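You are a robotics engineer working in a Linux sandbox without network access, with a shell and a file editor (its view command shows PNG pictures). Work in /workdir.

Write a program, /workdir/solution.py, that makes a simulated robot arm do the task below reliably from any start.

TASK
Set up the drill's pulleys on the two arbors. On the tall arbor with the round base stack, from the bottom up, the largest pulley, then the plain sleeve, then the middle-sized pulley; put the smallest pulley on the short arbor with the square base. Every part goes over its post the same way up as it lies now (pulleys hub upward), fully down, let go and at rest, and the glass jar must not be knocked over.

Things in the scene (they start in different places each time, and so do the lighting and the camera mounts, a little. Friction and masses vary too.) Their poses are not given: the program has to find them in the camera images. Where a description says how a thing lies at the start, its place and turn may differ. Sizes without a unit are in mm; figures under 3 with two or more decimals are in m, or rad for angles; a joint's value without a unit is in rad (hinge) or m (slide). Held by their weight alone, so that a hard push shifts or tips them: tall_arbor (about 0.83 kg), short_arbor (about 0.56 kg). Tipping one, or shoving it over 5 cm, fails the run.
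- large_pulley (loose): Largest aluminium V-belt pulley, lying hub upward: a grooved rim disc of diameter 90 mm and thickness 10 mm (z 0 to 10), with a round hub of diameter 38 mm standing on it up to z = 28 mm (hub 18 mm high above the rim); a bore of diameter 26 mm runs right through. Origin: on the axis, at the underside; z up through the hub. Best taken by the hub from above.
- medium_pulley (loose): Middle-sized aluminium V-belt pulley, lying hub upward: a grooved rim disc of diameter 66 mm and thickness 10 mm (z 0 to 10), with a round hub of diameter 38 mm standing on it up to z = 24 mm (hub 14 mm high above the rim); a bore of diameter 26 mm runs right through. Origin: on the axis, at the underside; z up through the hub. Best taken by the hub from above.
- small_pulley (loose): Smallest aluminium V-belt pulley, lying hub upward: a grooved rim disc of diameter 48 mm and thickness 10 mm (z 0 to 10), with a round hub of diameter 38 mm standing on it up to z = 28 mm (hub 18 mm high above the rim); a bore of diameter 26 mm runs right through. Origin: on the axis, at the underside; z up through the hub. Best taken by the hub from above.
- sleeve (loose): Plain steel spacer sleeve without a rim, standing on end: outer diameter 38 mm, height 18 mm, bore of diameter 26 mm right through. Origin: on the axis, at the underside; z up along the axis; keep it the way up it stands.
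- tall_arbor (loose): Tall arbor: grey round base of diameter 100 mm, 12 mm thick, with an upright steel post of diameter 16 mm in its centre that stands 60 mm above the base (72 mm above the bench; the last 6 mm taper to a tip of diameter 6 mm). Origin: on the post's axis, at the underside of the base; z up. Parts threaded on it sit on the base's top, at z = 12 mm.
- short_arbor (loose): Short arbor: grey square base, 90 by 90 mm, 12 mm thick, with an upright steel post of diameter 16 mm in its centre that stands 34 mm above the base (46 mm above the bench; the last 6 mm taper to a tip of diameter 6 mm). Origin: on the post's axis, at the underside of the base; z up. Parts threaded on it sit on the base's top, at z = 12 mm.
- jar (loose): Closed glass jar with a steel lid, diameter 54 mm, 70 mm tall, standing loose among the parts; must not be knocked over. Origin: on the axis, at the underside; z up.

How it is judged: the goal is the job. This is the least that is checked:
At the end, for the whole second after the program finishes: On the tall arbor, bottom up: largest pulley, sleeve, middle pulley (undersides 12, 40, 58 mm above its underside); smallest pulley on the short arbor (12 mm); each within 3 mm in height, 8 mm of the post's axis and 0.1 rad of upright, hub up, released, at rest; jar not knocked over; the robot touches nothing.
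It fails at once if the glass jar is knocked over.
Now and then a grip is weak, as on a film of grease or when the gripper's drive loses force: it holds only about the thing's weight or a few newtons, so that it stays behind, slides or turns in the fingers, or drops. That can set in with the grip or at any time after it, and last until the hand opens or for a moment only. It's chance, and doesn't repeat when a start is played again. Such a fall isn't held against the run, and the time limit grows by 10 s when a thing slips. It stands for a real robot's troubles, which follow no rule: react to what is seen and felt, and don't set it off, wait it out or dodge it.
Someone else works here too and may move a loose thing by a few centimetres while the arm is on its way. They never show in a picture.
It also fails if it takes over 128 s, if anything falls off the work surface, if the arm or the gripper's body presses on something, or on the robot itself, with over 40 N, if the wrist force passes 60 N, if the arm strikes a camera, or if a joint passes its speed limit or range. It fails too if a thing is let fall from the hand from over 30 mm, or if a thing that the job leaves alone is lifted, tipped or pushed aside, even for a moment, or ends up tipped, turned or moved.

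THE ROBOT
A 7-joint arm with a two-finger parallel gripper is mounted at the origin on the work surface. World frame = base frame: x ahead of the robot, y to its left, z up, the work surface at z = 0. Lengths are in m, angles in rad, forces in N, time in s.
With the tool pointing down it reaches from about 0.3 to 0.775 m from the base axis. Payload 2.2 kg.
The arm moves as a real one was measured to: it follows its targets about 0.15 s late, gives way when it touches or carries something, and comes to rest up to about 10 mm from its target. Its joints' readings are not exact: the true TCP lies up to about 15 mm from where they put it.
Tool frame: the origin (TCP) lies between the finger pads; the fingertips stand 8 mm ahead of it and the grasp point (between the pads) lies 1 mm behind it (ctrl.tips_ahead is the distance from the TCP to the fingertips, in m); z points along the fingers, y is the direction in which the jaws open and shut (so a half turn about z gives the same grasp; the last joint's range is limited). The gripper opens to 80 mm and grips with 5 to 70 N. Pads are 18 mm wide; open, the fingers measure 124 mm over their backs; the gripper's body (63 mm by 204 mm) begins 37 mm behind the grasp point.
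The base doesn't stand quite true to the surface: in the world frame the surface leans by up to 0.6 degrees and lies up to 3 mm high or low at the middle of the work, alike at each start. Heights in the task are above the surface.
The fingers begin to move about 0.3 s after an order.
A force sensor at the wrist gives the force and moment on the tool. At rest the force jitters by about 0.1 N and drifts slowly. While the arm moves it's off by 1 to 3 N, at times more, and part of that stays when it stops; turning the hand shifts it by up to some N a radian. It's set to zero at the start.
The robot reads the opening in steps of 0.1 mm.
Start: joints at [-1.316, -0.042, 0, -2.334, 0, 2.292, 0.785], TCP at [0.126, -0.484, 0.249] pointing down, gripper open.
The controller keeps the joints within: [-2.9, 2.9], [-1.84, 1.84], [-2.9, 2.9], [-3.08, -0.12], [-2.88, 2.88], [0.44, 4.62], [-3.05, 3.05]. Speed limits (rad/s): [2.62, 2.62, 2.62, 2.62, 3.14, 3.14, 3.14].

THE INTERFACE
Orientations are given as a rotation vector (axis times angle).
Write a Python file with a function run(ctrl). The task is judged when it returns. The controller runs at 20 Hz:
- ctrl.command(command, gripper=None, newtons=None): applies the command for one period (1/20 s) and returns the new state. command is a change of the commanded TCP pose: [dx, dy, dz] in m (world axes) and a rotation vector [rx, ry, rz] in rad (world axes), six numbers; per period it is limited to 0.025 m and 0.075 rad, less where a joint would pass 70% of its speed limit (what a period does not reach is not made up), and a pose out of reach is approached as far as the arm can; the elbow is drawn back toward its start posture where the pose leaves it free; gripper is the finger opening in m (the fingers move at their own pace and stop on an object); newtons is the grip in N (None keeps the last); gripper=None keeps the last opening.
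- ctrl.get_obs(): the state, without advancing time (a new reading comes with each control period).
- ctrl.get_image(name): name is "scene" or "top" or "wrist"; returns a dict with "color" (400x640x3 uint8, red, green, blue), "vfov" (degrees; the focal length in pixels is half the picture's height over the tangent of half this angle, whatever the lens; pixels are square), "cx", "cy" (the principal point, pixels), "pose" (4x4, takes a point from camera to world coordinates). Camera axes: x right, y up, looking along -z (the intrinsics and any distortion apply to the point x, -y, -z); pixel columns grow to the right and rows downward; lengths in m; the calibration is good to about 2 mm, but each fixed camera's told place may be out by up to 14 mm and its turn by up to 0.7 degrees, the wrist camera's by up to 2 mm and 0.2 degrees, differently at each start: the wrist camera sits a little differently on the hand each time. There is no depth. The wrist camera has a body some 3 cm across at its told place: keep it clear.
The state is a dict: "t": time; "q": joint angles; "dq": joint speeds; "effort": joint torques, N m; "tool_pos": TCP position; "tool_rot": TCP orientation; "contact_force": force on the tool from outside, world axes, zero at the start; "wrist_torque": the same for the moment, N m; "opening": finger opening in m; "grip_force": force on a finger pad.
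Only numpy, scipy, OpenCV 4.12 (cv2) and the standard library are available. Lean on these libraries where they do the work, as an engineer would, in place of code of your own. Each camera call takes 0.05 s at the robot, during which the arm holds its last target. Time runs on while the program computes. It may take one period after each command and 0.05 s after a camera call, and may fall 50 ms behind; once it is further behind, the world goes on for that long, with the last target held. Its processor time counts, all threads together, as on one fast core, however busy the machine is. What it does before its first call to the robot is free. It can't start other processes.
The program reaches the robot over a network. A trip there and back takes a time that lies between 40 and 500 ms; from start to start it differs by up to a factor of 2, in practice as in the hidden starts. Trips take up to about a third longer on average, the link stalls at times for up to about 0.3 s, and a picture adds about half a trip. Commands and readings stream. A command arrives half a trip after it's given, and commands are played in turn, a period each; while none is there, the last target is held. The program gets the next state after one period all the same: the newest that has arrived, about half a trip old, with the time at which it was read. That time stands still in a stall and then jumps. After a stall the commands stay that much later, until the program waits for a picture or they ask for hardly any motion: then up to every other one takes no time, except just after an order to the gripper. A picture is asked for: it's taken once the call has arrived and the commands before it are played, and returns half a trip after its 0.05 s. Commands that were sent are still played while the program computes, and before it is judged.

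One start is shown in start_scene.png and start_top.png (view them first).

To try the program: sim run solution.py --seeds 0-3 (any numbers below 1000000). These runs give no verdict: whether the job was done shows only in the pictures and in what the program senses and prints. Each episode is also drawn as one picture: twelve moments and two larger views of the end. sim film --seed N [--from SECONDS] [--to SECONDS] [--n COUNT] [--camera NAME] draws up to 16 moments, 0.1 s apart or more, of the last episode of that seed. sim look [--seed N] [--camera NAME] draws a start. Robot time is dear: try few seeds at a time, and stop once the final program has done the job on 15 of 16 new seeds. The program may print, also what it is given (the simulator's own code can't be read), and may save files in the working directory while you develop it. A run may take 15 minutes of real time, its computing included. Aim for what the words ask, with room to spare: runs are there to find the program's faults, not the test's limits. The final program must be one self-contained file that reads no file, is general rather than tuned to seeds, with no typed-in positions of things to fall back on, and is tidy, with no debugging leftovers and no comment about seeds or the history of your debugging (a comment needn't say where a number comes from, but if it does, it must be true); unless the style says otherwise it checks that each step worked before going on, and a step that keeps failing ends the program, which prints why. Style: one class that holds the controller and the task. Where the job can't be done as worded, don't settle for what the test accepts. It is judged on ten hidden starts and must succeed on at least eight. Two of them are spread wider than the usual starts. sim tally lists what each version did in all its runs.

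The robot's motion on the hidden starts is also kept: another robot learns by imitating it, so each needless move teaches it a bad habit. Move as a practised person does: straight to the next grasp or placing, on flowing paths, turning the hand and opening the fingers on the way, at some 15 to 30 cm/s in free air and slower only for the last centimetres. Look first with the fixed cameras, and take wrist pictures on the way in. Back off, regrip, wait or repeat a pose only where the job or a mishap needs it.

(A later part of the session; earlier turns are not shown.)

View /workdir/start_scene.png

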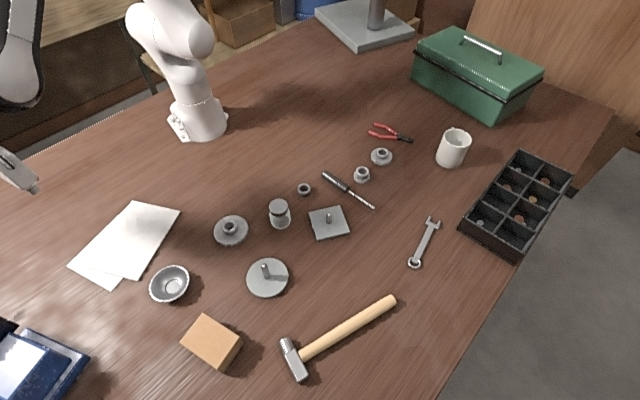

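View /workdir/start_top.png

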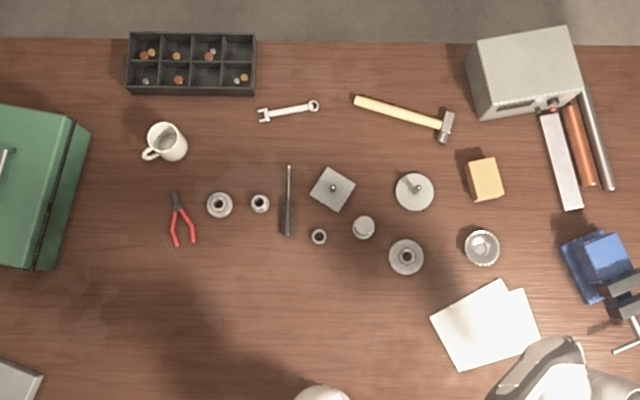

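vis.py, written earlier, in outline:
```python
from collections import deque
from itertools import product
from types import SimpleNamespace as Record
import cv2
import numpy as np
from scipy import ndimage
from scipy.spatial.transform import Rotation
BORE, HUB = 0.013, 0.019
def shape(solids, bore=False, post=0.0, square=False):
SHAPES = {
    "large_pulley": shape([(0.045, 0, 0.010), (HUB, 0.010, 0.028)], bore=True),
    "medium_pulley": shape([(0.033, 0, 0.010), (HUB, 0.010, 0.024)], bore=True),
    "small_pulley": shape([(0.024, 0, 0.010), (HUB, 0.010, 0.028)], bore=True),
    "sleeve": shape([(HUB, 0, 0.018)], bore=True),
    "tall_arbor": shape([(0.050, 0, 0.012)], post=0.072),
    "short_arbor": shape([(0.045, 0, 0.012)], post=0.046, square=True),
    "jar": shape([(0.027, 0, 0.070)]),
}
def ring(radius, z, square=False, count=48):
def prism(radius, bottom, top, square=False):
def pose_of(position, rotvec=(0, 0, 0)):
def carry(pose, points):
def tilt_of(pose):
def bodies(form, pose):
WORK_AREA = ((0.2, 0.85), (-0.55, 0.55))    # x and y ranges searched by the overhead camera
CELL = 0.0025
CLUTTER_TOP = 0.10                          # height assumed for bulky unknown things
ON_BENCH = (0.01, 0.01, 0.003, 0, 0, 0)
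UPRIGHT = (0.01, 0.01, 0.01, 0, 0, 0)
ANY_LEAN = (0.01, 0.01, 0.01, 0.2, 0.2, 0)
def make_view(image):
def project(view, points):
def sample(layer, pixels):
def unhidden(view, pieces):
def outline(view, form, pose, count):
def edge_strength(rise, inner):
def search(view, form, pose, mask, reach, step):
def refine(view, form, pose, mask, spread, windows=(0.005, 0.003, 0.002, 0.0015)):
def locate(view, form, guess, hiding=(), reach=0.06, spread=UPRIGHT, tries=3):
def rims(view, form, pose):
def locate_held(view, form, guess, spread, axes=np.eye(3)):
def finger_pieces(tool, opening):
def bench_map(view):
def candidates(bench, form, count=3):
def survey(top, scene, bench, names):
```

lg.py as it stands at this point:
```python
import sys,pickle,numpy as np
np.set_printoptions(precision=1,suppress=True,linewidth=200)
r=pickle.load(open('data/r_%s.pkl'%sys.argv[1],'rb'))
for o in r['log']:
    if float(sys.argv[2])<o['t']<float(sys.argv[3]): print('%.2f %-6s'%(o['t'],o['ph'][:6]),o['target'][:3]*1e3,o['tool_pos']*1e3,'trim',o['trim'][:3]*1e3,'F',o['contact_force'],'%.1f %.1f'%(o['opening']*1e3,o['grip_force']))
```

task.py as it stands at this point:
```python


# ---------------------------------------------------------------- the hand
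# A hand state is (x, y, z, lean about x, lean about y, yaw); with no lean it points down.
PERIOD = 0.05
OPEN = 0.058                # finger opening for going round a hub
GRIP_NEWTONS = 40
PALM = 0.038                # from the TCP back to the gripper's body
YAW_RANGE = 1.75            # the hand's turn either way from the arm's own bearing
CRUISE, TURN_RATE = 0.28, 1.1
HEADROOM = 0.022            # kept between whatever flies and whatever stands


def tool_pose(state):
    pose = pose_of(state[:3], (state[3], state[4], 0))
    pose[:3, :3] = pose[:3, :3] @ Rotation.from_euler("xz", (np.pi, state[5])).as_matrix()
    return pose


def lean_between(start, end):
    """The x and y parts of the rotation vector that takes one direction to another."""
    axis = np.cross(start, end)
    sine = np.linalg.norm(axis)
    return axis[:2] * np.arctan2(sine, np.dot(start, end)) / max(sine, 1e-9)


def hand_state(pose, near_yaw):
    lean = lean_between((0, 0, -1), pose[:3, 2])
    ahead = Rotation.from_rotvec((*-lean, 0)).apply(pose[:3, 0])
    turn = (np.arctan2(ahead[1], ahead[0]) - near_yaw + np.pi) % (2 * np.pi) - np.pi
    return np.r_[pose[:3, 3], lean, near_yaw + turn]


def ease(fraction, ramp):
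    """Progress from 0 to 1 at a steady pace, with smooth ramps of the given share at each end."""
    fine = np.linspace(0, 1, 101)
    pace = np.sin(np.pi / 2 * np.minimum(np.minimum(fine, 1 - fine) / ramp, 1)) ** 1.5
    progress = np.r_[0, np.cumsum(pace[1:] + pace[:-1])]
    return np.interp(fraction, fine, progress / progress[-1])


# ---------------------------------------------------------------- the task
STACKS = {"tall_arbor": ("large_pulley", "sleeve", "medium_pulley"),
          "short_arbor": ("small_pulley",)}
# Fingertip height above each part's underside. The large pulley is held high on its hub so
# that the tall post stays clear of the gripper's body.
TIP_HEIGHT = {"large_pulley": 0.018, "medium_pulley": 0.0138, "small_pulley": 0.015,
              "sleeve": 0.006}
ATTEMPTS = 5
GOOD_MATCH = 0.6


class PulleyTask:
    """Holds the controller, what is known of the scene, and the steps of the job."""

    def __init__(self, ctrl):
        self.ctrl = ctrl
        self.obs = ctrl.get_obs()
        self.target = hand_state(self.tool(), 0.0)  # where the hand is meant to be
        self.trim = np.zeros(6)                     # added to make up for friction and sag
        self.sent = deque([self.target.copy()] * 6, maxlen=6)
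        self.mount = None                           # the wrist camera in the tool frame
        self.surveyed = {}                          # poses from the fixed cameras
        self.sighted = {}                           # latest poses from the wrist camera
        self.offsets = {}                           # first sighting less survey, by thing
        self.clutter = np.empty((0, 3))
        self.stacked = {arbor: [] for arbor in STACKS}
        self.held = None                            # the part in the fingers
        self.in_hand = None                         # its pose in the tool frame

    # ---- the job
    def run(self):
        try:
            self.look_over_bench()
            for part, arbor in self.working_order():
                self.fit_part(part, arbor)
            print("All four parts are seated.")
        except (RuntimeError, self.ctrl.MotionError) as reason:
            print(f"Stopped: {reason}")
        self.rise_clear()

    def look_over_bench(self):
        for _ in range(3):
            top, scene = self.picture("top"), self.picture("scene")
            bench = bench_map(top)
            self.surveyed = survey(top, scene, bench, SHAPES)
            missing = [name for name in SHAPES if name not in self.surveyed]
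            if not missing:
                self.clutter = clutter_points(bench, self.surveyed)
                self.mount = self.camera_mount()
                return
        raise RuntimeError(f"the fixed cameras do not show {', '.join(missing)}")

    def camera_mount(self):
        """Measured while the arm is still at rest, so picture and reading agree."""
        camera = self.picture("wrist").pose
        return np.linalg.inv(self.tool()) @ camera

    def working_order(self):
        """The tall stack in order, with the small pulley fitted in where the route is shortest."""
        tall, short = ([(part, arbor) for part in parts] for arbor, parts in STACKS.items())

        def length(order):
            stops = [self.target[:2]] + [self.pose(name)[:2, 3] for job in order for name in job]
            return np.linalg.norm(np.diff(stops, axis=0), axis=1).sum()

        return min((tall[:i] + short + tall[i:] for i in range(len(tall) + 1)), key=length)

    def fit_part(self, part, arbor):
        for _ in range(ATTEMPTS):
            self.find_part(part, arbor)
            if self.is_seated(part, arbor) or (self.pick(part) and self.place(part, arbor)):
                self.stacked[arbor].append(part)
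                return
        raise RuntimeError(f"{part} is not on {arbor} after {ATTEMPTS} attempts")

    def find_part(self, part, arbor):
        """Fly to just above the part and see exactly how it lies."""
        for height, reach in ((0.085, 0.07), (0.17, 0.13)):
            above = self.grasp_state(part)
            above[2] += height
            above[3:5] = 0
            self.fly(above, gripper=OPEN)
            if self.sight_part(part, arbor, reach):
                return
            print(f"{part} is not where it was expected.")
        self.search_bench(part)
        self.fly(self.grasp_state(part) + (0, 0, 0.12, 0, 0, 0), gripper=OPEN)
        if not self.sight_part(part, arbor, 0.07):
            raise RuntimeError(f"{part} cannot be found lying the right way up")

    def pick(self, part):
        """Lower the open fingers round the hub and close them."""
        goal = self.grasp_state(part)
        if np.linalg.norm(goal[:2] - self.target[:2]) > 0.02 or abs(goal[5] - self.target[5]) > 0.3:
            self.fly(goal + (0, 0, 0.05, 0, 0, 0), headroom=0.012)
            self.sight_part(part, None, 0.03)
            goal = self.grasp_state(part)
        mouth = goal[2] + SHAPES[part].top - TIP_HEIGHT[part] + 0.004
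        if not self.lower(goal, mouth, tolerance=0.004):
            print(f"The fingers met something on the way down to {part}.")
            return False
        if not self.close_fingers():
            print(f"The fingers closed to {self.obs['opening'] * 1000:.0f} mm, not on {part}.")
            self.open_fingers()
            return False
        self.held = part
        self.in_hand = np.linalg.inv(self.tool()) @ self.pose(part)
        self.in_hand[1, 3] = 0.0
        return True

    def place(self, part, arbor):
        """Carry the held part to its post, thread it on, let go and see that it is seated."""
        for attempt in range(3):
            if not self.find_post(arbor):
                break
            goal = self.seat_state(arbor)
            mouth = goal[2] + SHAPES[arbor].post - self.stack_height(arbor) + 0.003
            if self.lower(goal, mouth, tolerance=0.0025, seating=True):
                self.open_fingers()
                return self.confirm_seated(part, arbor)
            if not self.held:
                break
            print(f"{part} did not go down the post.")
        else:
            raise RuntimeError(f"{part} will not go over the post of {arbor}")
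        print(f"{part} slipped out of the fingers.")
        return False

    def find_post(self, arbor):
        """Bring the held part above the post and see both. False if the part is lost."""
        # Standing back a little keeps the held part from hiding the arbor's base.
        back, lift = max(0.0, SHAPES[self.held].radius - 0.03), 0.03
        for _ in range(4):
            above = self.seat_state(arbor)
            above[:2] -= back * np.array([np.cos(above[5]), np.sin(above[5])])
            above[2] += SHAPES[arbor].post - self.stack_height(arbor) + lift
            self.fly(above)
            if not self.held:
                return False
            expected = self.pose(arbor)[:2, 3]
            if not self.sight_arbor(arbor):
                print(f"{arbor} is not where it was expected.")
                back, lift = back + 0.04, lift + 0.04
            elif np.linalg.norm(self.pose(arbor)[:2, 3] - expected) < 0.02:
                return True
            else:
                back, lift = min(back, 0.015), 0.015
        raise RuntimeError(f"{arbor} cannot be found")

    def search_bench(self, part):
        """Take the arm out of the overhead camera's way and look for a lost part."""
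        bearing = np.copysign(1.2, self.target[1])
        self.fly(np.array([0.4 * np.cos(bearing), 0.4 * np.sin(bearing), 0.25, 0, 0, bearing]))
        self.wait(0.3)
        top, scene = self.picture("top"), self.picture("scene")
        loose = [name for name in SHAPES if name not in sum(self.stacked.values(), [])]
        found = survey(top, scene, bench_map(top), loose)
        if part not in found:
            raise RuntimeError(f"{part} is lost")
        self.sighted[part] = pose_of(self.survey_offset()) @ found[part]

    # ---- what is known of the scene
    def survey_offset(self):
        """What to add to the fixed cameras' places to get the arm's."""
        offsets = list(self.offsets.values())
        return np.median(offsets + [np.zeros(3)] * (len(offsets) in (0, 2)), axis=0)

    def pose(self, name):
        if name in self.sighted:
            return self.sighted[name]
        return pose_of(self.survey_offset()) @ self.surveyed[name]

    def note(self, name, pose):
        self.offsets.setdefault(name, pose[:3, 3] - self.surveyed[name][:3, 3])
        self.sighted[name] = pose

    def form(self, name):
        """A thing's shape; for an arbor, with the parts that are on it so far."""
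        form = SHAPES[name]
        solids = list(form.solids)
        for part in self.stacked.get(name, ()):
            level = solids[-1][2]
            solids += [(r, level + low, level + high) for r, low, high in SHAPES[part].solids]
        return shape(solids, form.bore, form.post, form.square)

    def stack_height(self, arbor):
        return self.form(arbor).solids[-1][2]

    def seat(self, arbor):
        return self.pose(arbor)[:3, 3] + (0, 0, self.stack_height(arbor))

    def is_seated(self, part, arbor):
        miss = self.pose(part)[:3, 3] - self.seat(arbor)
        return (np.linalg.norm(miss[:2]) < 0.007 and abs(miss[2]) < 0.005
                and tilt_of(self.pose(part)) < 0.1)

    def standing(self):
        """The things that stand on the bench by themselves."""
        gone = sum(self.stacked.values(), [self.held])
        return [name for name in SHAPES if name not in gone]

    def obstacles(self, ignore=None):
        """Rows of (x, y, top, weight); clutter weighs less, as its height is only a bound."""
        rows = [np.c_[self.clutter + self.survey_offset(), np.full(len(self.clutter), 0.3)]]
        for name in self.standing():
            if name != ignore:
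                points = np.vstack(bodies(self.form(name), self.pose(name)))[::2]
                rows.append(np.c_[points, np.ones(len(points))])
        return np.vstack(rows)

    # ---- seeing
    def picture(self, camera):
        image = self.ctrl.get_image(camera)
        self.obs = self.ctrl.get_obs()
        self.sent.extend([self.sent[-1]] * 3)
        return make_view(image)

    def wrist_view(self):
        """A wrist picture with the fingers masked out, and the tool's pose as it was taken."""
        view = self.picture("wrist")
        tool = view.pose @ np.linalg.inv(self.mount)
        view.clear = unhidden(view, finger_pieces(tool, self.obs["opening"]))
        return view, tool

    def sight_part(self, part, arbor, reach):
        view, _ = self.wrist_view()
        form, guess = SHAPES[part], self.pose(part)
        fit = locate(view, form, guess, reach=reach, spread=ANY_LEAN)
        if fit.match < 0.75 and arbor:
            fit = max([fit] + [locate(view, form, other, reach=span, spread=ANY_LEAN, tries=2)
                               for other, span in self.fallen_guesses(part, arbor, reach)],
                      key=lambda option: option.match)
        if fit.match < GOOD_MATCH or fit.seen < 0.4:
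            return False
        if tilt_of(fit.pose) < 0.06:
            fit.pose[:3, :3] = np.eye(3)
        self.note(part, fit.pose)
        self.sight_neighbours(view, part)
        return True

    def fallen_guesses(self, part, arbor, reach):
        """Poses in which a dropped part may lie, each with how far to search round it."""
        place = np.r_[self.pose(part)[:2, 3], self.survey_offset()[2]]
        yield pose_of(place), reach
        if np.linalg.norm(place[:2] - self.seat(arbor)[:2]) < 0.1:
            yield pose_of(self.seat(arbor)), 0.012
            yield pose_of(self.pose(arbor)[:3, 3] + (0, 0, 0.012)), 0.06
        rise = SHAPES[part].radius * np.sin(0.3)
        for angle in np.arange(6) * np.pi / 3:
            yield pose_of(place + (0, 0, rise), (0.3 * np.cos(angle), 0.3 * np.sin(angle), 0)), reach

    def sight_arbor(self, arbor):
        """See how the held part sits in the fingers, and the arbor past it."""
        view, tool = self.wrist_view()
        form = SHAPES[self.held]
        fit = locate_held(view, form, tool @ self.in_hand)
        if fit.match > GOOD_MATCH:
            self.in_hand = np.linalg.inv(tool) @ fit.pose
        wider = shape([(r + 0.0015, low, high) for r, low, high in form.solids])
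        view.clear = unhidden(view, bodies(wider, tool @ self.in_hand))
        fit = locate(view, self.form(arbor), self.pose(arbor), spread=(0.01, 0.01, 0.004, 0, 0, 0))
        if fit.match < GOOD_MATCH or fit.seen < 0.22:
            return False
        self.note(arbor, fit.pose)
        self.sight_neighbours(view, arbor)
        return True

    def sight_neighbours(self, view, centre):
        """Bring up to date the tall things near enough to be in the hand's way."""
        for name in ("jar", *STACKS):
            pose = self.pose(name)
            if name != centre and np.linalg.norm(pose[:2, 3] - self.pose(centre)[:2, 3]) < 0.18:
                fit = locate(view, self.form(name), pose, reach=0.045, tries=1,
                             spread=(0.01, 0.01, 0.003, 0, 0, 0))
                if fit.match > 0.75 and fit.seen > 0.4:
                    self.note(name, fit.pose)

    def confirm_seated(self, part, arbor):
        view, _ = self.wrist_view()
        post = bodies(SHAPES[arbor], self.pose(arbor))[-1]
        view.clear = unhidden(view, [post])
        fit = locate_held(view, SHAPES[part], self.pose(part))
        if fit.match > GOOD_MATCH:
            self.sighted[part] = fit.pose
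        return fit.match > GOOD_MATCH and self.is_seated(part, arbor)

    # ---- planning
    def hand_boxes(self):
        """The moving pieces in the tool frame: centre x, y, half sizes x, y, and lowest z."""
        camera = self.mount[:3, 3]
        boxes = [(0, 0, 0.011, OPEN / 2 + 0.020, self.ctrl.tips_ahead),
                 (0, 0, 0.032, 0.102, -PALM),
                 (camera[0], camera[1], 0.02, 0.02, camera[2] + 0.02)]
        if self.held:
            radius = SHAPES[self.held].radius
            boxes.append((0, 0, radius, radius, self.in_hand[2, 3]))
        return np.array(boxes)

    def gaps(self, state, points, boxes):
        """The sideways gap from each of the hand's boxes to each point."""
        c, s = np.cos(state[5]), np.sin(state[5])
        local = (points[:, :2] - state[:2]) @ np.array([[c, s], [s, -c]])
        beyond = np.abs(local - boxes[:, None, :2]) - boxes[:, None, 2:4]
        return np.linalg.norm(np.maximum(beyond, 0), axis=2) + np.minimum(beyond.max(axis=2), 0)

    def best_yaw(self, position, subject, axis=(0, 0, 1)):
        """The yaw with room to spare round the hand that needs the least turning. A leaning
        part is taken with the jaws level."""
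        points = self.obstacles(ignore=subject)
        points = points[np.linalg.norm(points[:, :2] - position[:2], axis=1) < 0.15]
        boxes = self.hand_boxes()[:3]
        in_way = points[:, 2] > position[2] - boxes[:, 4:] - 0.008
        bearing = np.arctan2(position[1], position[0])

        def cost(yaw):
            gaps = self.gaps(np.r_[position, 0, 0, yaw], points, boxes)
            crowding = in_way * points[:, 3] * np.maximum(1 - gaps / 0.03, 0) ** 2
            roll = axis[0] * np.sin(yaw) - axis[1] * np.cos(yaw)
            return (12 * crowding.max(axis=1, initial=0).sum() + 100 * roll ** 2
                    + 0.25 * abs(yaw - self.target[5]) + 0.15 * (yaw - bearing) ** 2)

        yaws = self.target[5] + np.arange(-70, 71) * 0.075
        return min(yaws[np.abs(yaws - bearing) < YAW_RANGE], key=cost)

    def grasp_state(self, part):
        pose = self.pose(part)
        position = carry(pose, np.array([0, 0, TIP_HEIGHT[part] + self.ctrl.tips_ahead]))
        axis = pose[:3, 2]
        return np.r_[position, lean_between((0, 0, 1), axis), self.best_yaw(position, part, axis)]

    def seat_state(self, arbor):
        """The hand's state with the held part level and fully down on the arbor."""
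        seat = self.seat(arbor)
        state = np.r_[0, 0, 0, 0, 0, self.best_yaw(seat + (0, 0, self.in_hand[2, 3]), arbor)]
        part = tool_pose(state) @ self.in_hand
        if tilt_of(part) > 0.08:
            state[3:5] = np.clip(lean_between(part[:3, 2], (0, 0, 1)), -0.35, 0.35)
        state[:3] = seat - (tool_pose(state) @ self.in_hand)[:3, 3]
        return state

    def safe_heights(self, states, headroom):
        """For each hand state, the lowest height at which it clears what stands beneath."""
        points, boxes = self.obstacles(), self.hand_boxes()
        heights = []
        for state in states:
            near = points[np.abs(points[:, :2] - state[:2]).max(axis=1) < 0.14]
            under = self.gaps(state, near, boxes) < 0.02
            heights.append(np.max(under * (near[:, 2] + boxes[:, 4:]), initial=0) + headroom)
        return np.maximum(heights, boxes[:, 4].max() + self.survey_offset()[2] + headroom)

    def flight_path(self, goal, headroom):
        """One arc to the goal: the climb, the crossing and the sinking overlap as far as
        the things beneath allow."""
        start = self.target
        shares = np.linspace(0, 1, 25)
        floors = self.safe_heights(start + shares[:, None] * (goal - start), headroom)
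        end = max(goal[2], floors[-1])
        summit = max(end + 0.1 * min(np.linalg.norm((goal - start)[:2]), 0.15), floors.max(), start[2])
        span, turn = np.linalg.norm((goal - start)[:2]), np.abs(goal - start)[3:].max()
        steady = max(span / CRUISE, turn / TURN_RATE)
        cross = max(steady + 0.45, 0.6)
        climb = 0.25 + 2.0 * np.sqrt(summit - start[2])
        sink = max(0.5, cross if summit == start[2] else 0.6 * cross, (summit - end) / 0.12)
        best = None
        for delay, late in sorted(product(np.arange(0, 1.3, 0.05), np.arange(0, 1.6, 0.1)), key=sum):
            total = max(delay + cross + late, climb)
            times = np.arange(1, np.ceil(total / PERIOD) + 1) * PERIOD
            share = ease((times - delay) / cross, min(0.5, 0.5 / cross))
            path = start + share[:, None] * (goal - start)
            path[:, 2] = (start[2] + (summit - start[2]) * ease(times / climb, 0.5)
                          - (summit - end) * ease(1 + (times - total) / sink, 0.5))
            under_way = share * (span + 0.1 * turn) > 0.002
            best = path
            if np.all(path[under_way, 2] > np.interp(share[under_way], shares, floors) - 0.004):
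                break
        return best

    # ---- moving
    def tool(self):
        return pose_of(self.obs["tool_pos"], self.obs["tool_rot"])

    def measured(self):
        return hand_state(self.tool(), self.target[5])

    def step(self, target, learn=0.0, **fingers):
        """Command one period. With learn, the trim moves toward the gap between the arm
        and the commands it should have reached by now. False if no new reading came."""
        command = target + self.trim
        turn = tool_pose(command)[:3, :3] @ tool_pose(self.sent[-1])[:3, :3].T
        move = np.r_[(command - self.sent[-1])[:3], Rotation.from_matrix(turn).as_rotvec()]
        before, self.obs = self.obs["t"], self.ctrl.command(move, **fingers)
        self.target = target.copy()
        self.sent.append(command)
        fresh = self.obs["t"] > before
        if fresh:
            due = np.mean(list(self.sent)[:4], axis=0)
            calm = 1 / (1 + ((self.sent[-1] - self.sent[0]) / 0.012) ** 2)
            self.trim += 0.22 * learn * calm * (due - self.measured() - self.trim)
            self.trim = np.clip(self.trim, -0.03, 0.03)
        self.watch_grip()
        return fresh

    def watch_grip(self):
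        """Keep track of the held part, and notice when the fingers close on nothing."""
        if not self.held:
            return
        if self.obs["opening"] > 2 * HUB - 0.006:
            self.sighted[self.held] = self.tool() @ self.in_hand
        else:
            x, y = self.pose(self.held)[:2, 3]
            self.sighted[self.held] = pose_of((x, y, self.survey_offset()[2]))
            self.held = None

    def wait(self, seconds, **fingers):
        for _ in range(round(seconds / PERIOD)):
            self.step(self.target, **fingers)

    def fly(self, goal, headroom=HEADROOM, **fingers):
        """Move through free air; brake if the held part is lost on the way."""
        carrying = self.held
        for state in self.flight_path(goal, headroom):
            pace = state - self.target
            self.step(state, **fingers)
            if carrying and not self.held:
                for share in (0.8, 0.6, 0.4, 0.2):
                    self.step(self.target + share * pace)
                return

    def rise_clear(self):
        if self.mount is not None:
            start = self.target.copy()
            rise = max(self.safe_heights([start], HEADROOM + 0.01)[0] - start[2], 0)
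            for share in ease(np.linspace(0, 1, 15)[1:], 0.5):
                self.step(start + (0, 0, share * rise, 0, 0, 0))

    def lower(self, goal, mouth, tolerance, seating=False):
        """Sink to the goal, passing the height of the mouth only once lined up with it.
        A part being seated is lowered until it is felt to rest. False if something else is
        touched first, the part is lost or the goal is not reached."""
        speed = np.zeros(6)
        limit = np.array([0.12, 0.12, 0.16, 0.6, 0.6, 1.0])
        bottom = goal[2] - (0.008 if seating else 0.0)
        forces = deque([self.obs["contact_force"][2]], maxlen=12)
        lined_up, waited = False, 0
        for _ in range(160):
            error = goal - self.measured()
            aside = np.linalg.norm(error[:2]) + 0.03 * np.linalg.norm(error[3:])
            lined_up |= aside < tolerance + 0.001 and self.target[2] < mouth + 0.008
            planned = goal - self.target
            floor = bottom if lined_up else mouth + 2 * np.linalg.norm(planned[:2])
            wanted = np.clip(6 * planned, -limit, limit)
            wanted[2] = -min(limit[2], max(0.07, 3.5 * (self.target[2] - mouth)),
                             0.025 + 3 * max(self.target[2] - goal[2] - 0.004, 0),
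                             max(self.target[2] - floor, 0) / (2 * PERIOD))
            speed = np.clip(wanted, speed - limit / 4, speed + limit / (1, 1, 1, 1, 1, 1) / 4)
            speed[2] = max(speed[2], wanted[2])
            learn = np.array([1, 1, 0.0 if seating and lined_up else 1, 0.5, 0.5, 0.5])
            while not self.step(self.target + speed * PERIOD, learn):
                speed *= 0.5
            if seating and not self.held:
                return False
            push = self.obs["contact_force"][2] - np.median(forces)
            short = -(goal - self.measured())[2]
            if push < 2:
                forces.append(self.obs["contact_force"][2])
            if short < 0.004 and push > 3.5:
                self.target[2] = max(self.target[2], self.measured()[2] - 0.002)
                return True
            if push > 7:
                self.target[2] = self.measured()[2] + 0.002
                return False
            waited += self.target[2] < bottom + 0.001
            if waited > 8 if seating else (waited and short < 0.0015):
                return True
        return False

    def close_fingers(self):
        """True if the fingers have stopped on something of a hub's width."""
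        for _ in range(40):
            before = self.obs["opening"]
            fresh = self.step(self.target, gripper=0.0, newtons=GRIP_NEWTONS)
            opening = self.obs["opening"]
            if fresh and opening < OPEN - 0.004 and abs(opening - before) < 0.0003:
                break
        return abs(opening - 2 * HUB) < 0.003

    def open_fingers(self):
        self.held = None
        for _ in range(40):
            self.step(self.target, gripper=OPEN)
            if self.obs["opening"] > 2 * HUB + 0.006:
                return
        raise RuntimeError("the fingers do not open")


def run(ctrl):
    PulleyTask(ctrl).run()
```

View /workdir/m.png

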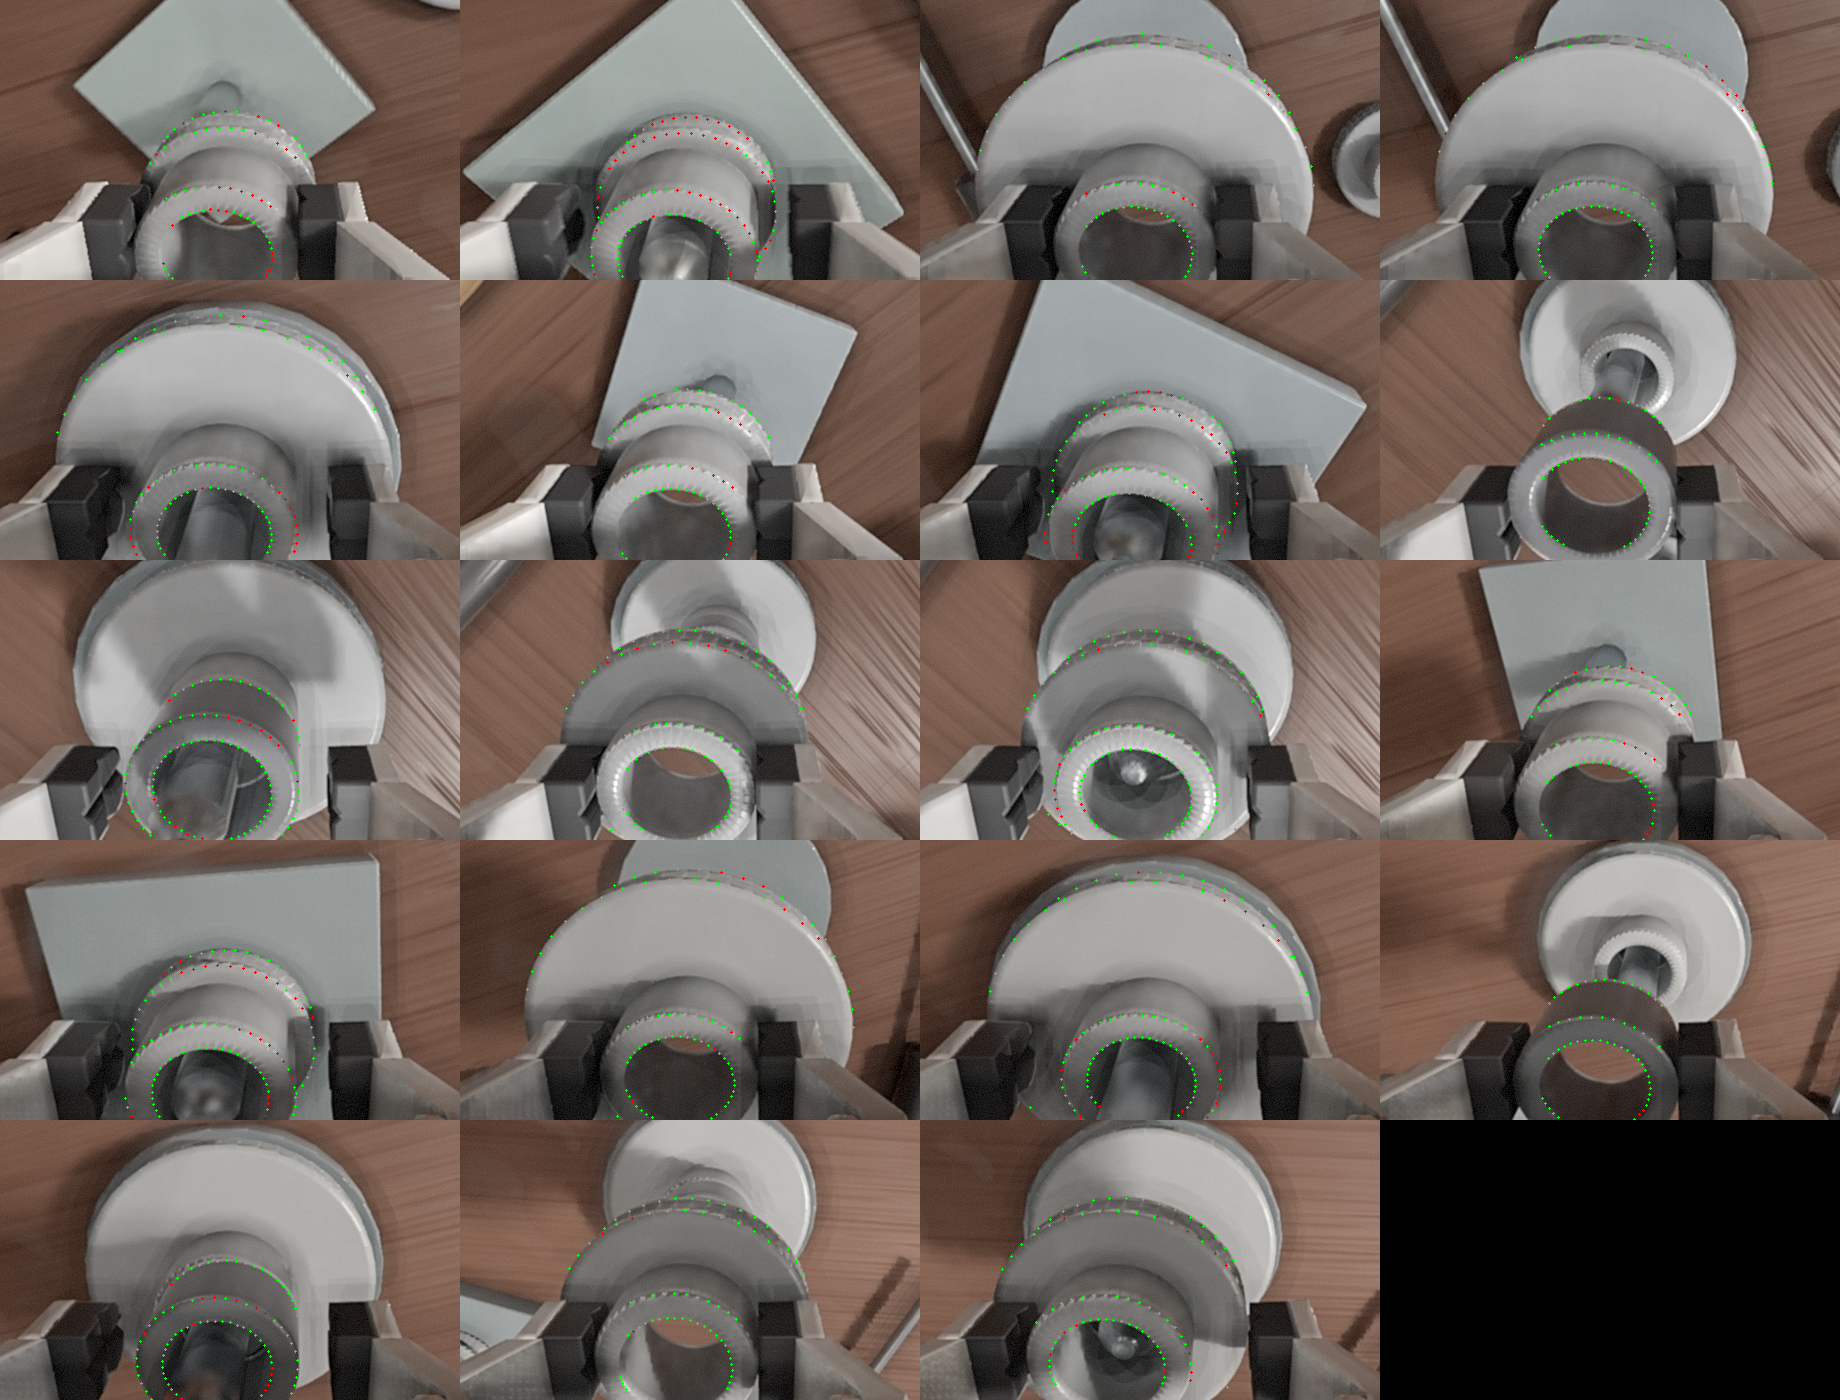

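```bash
cd /workdir; cat > t5.py <<'E'
from vis import *
exec(open('task.py').read())
import pickle,sys
np.set_printoptions(precision=1,suppress=True,linewidth=200)
for k in sys.argv[1:]:
  L=pickle.load(open('data/r_%s.pkl'%k,'rb'))['log']
  def e(o,lag=None):
    m=hand_state(pose_of(o['tool_pos'],o['tool_rot']),o['sent'][5]); d=(lag or o)['sent']-m; r=m[:2]/np.linalg.norm(m[:2]); t=np.array([-r[1],r[0]])
    return np.array([d[:2]@r,d[:2]@t,d[2],d[3:5]@r,d[3:5]@t,d[5]])*1e3,m
  for i in range(1,len(L)-14):
    if L[i]['ph']!='lower' and L[i-1]['ph']=='lower':
        print('down R=%.2f'%np.linalg.norm(L[i]['tool_pos'][:2]),e(L[i-5])[0],end='')
    if L[i]['ph']=='fly' and L[i-1]['ph'] in('close_fingers','open_fingers'):
        j=next(j for j in range(i,len(L)) if L[j]['tool_pos'][2]>L[i]['tool_pos'][2]+.02)
        print('   up',e(L[j],L[j-5])[0],'drift',(L[j]['tool_pos']-L[i]['tool_pos'])*1e3,j-i)
  print()
r=pickle.load(open('data/r_7601.pkl','rb'))
for p in r['pics'][:2]:
  for n,form,g,f in p['fits']: print(form.solids[0][0],round(f.match,2),f.pose[:3,3]*1e3)
cv2.imwrite('m.png',np.vstack([cv2.resize(p['color'][100:300,170:470,::-1],None,fx=4,fy=4,interpolation=cv2.INTER_CUBIC) for p in r['pics'][:2]]))
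E
python3 t5.py 7601 9264 9265
```

View /workdir/m.png

```text
down R=0.48 [  6.   -0.1  -8.4 -11.5 -24.8  -3.5]   up [-8.2 -5.3 -4.4  1.3 14.9 -5.5] drift [14.7  4.2 24.7] 11
down R=0.63 [  9.4   2.1  -5.    8.6 -24.8   9. ]   up [-6.6  1.7 -8.4  3.5 17.5  0.9] drift [11.3  6.9 28.4] 11

down R=0.47 [  7.8   1.5  -9.2  -7.8 -24.5  -3.2]   up [-8.3 10.3 -1.2  0.5 10.2 12.7] drift [ 20.4 -10.9  24.1] 11
down R=0.54 [  7.5   0.9  -4.3  -2.3 -24.7  -3.8]   up [-6.6  1.5 -2.1  1.5 14.6 -4.3] drift [11.6  0.2 21.6] 11
down R=0.59 [  7.8   1.5  -9.1   0.5 -24.6 -17.8]   up [-6.2  7.1 -3.3  6.7 13.5 -7.7] drift [14.2 -2.7 23.5] 11
down R=0.66 [  9.6   0.4  -4.5  11.6 -23.8  18.7]   up [-6.7  0.9 -5.1  5.7 17.9  7.8] drift [12.7 -4.1 26.3] 11
down R=0.61 [  6.9  -1.6 -10.3 -20.2 -18.2  11.5]   up [-8.6  0.3 -5.5 -1.7 19.7  2.4] drift [11.4 -7.8 26.9] 11
down R=0.53 [  7.7   0.9  -5.9  -7.8 -16.8 -12.3]   up [-6.4  1.7 -2.7 -0.4 17.8 -9.6] drift [12.3  0.6 21.2] 11
down R=0.46 [  5.2   2.6  -9.9   5.6 -14.9 -20.8]   up [ -8.   -1.3   0.4   2.7  15.7 -11.5] drift [13.9  2.9 20.5] 11
down R=0.53 [  8.6  -0.8  -5.1 -22.  -19.3  -2. ]
down R=0.68 [  7.8   1.   -8.   -0.8 -27.4 -17.2]   up [-16.5   8.2  23.4   3.3  13.1  33.7] drift [11.6  0.4 25.5] 14
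down R=0.69 [  8.4   1.4  -8.5  24.5 -26.5 -13.7]   up [ -4.9  -4.5  -7.2  14.9  13.3 -14.2] drift [12.5  2.5 27.6] 11
down R=0.50 [  8.8   0.6  -5.2  -2.1 -22.3  17.8]   up [-9.8  3.9 -6.7  3.5 18.6  9.5] drift [15.6  5.6 26.8] 11
down R=0.69 [  8.7   2.   -7.7   4.7 -23.9   9.8]   up [-0.7  9.6 -3.8 14.9 -0.3  8.9] drift [  4.5 -13.   25.5] 11
down R=0.55 [  6.    1.7  -7.8  20.3 -22.3   5.6]   up [-7.6  1.7 -6.4 17.4 16.9  6.6] drift [12.5  2.3 27.4] 11
down R=0.68 [  8.5   1.   -8.6  15.7 -22.5  10.5]   up [-3.7 -3.5 -7.9  7.4 13.2  3.6] drift [ 5.6  7.4 29.1] 11
down R=0.55 [  7.6  -0.2  -6.1 -19.6 -17.6  -3.3]   up [ -6.5  -0.4  -5.6 -16.6  17.7  -4.1] drift [11.5  2.2 25.5] 11
down R=0.48 [  7.   -0.5 -15.3  11.8 -17.5   7.9]   up [-8.  -2.1  9.4 -1.  16.7  0.6] drift [ 9.2 -7.2 21.1] 12
down R=0.55 [  6.3   0.3  -5.6 -15.7  -3.6  -7.7]
0.045 0.84 [566.8 193.4   1. ]
0.045 0.91 [578.4 210.8   2.5]
0.045 0.51 [ 392.8 -423.     1. ]
0.045 0.6 [ 389.3 -398.3    0.9]
0.033 0.87 [ 497.3 -366.5    0.5]
0.033 0.88 [ 508.4 -347.     1.3]
0.033 0.4 [ 550.5 -223.1    0. ]
0.033 0.2 [ 537.3 -189.7   -0. ]
0.024 0.81 [ 446.7 -144.1    0. ]
0.024 0.92 [ 458.  -125.5    0.4]
0.024 0.44 [437.9  80.3  -0.3]
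0.024 0.43 [455.2  96.7  -0.3]
0.019 0.89 [440.1  82.5   0.3]
0.019 0.8 [449.9 102.5   0.6]
0.05 0.4 [ 391.9 -419.3   -0.4]
0.05 0.34 [ 394.4 -394.7   -0.7]
0.05 0.38 [571.2 193.5  -0.1]
0.05 0.43 [572.8 212.8  -0.3]
0.05 0.8 [558.6  21.5   0.6]
0.05 0.86 [569.3  39.    1.8]
0.045 1.0 [519.2 312.2   1.1]
0.045 0.99 [530.2 329.5   2.2]
0.045 0.39 [ 393.1 -422.7    0. ]
0.045 0.26 [ 388.8 -398.    -0.7]
0.027 1.0 [ 544.4 -218.4   -0. ]
0.027 0.79 [ 558.2 -200.8   -1. ]
0.027 0.33 [ 436.6 -137.5   -0.1]
0.027 0.32 [ 454.7 -124.5   -0.1]
0.027 0.28 [860.5 226.9   0.1]
0.027 0.38 [853.6 262.6  -0.3]
```

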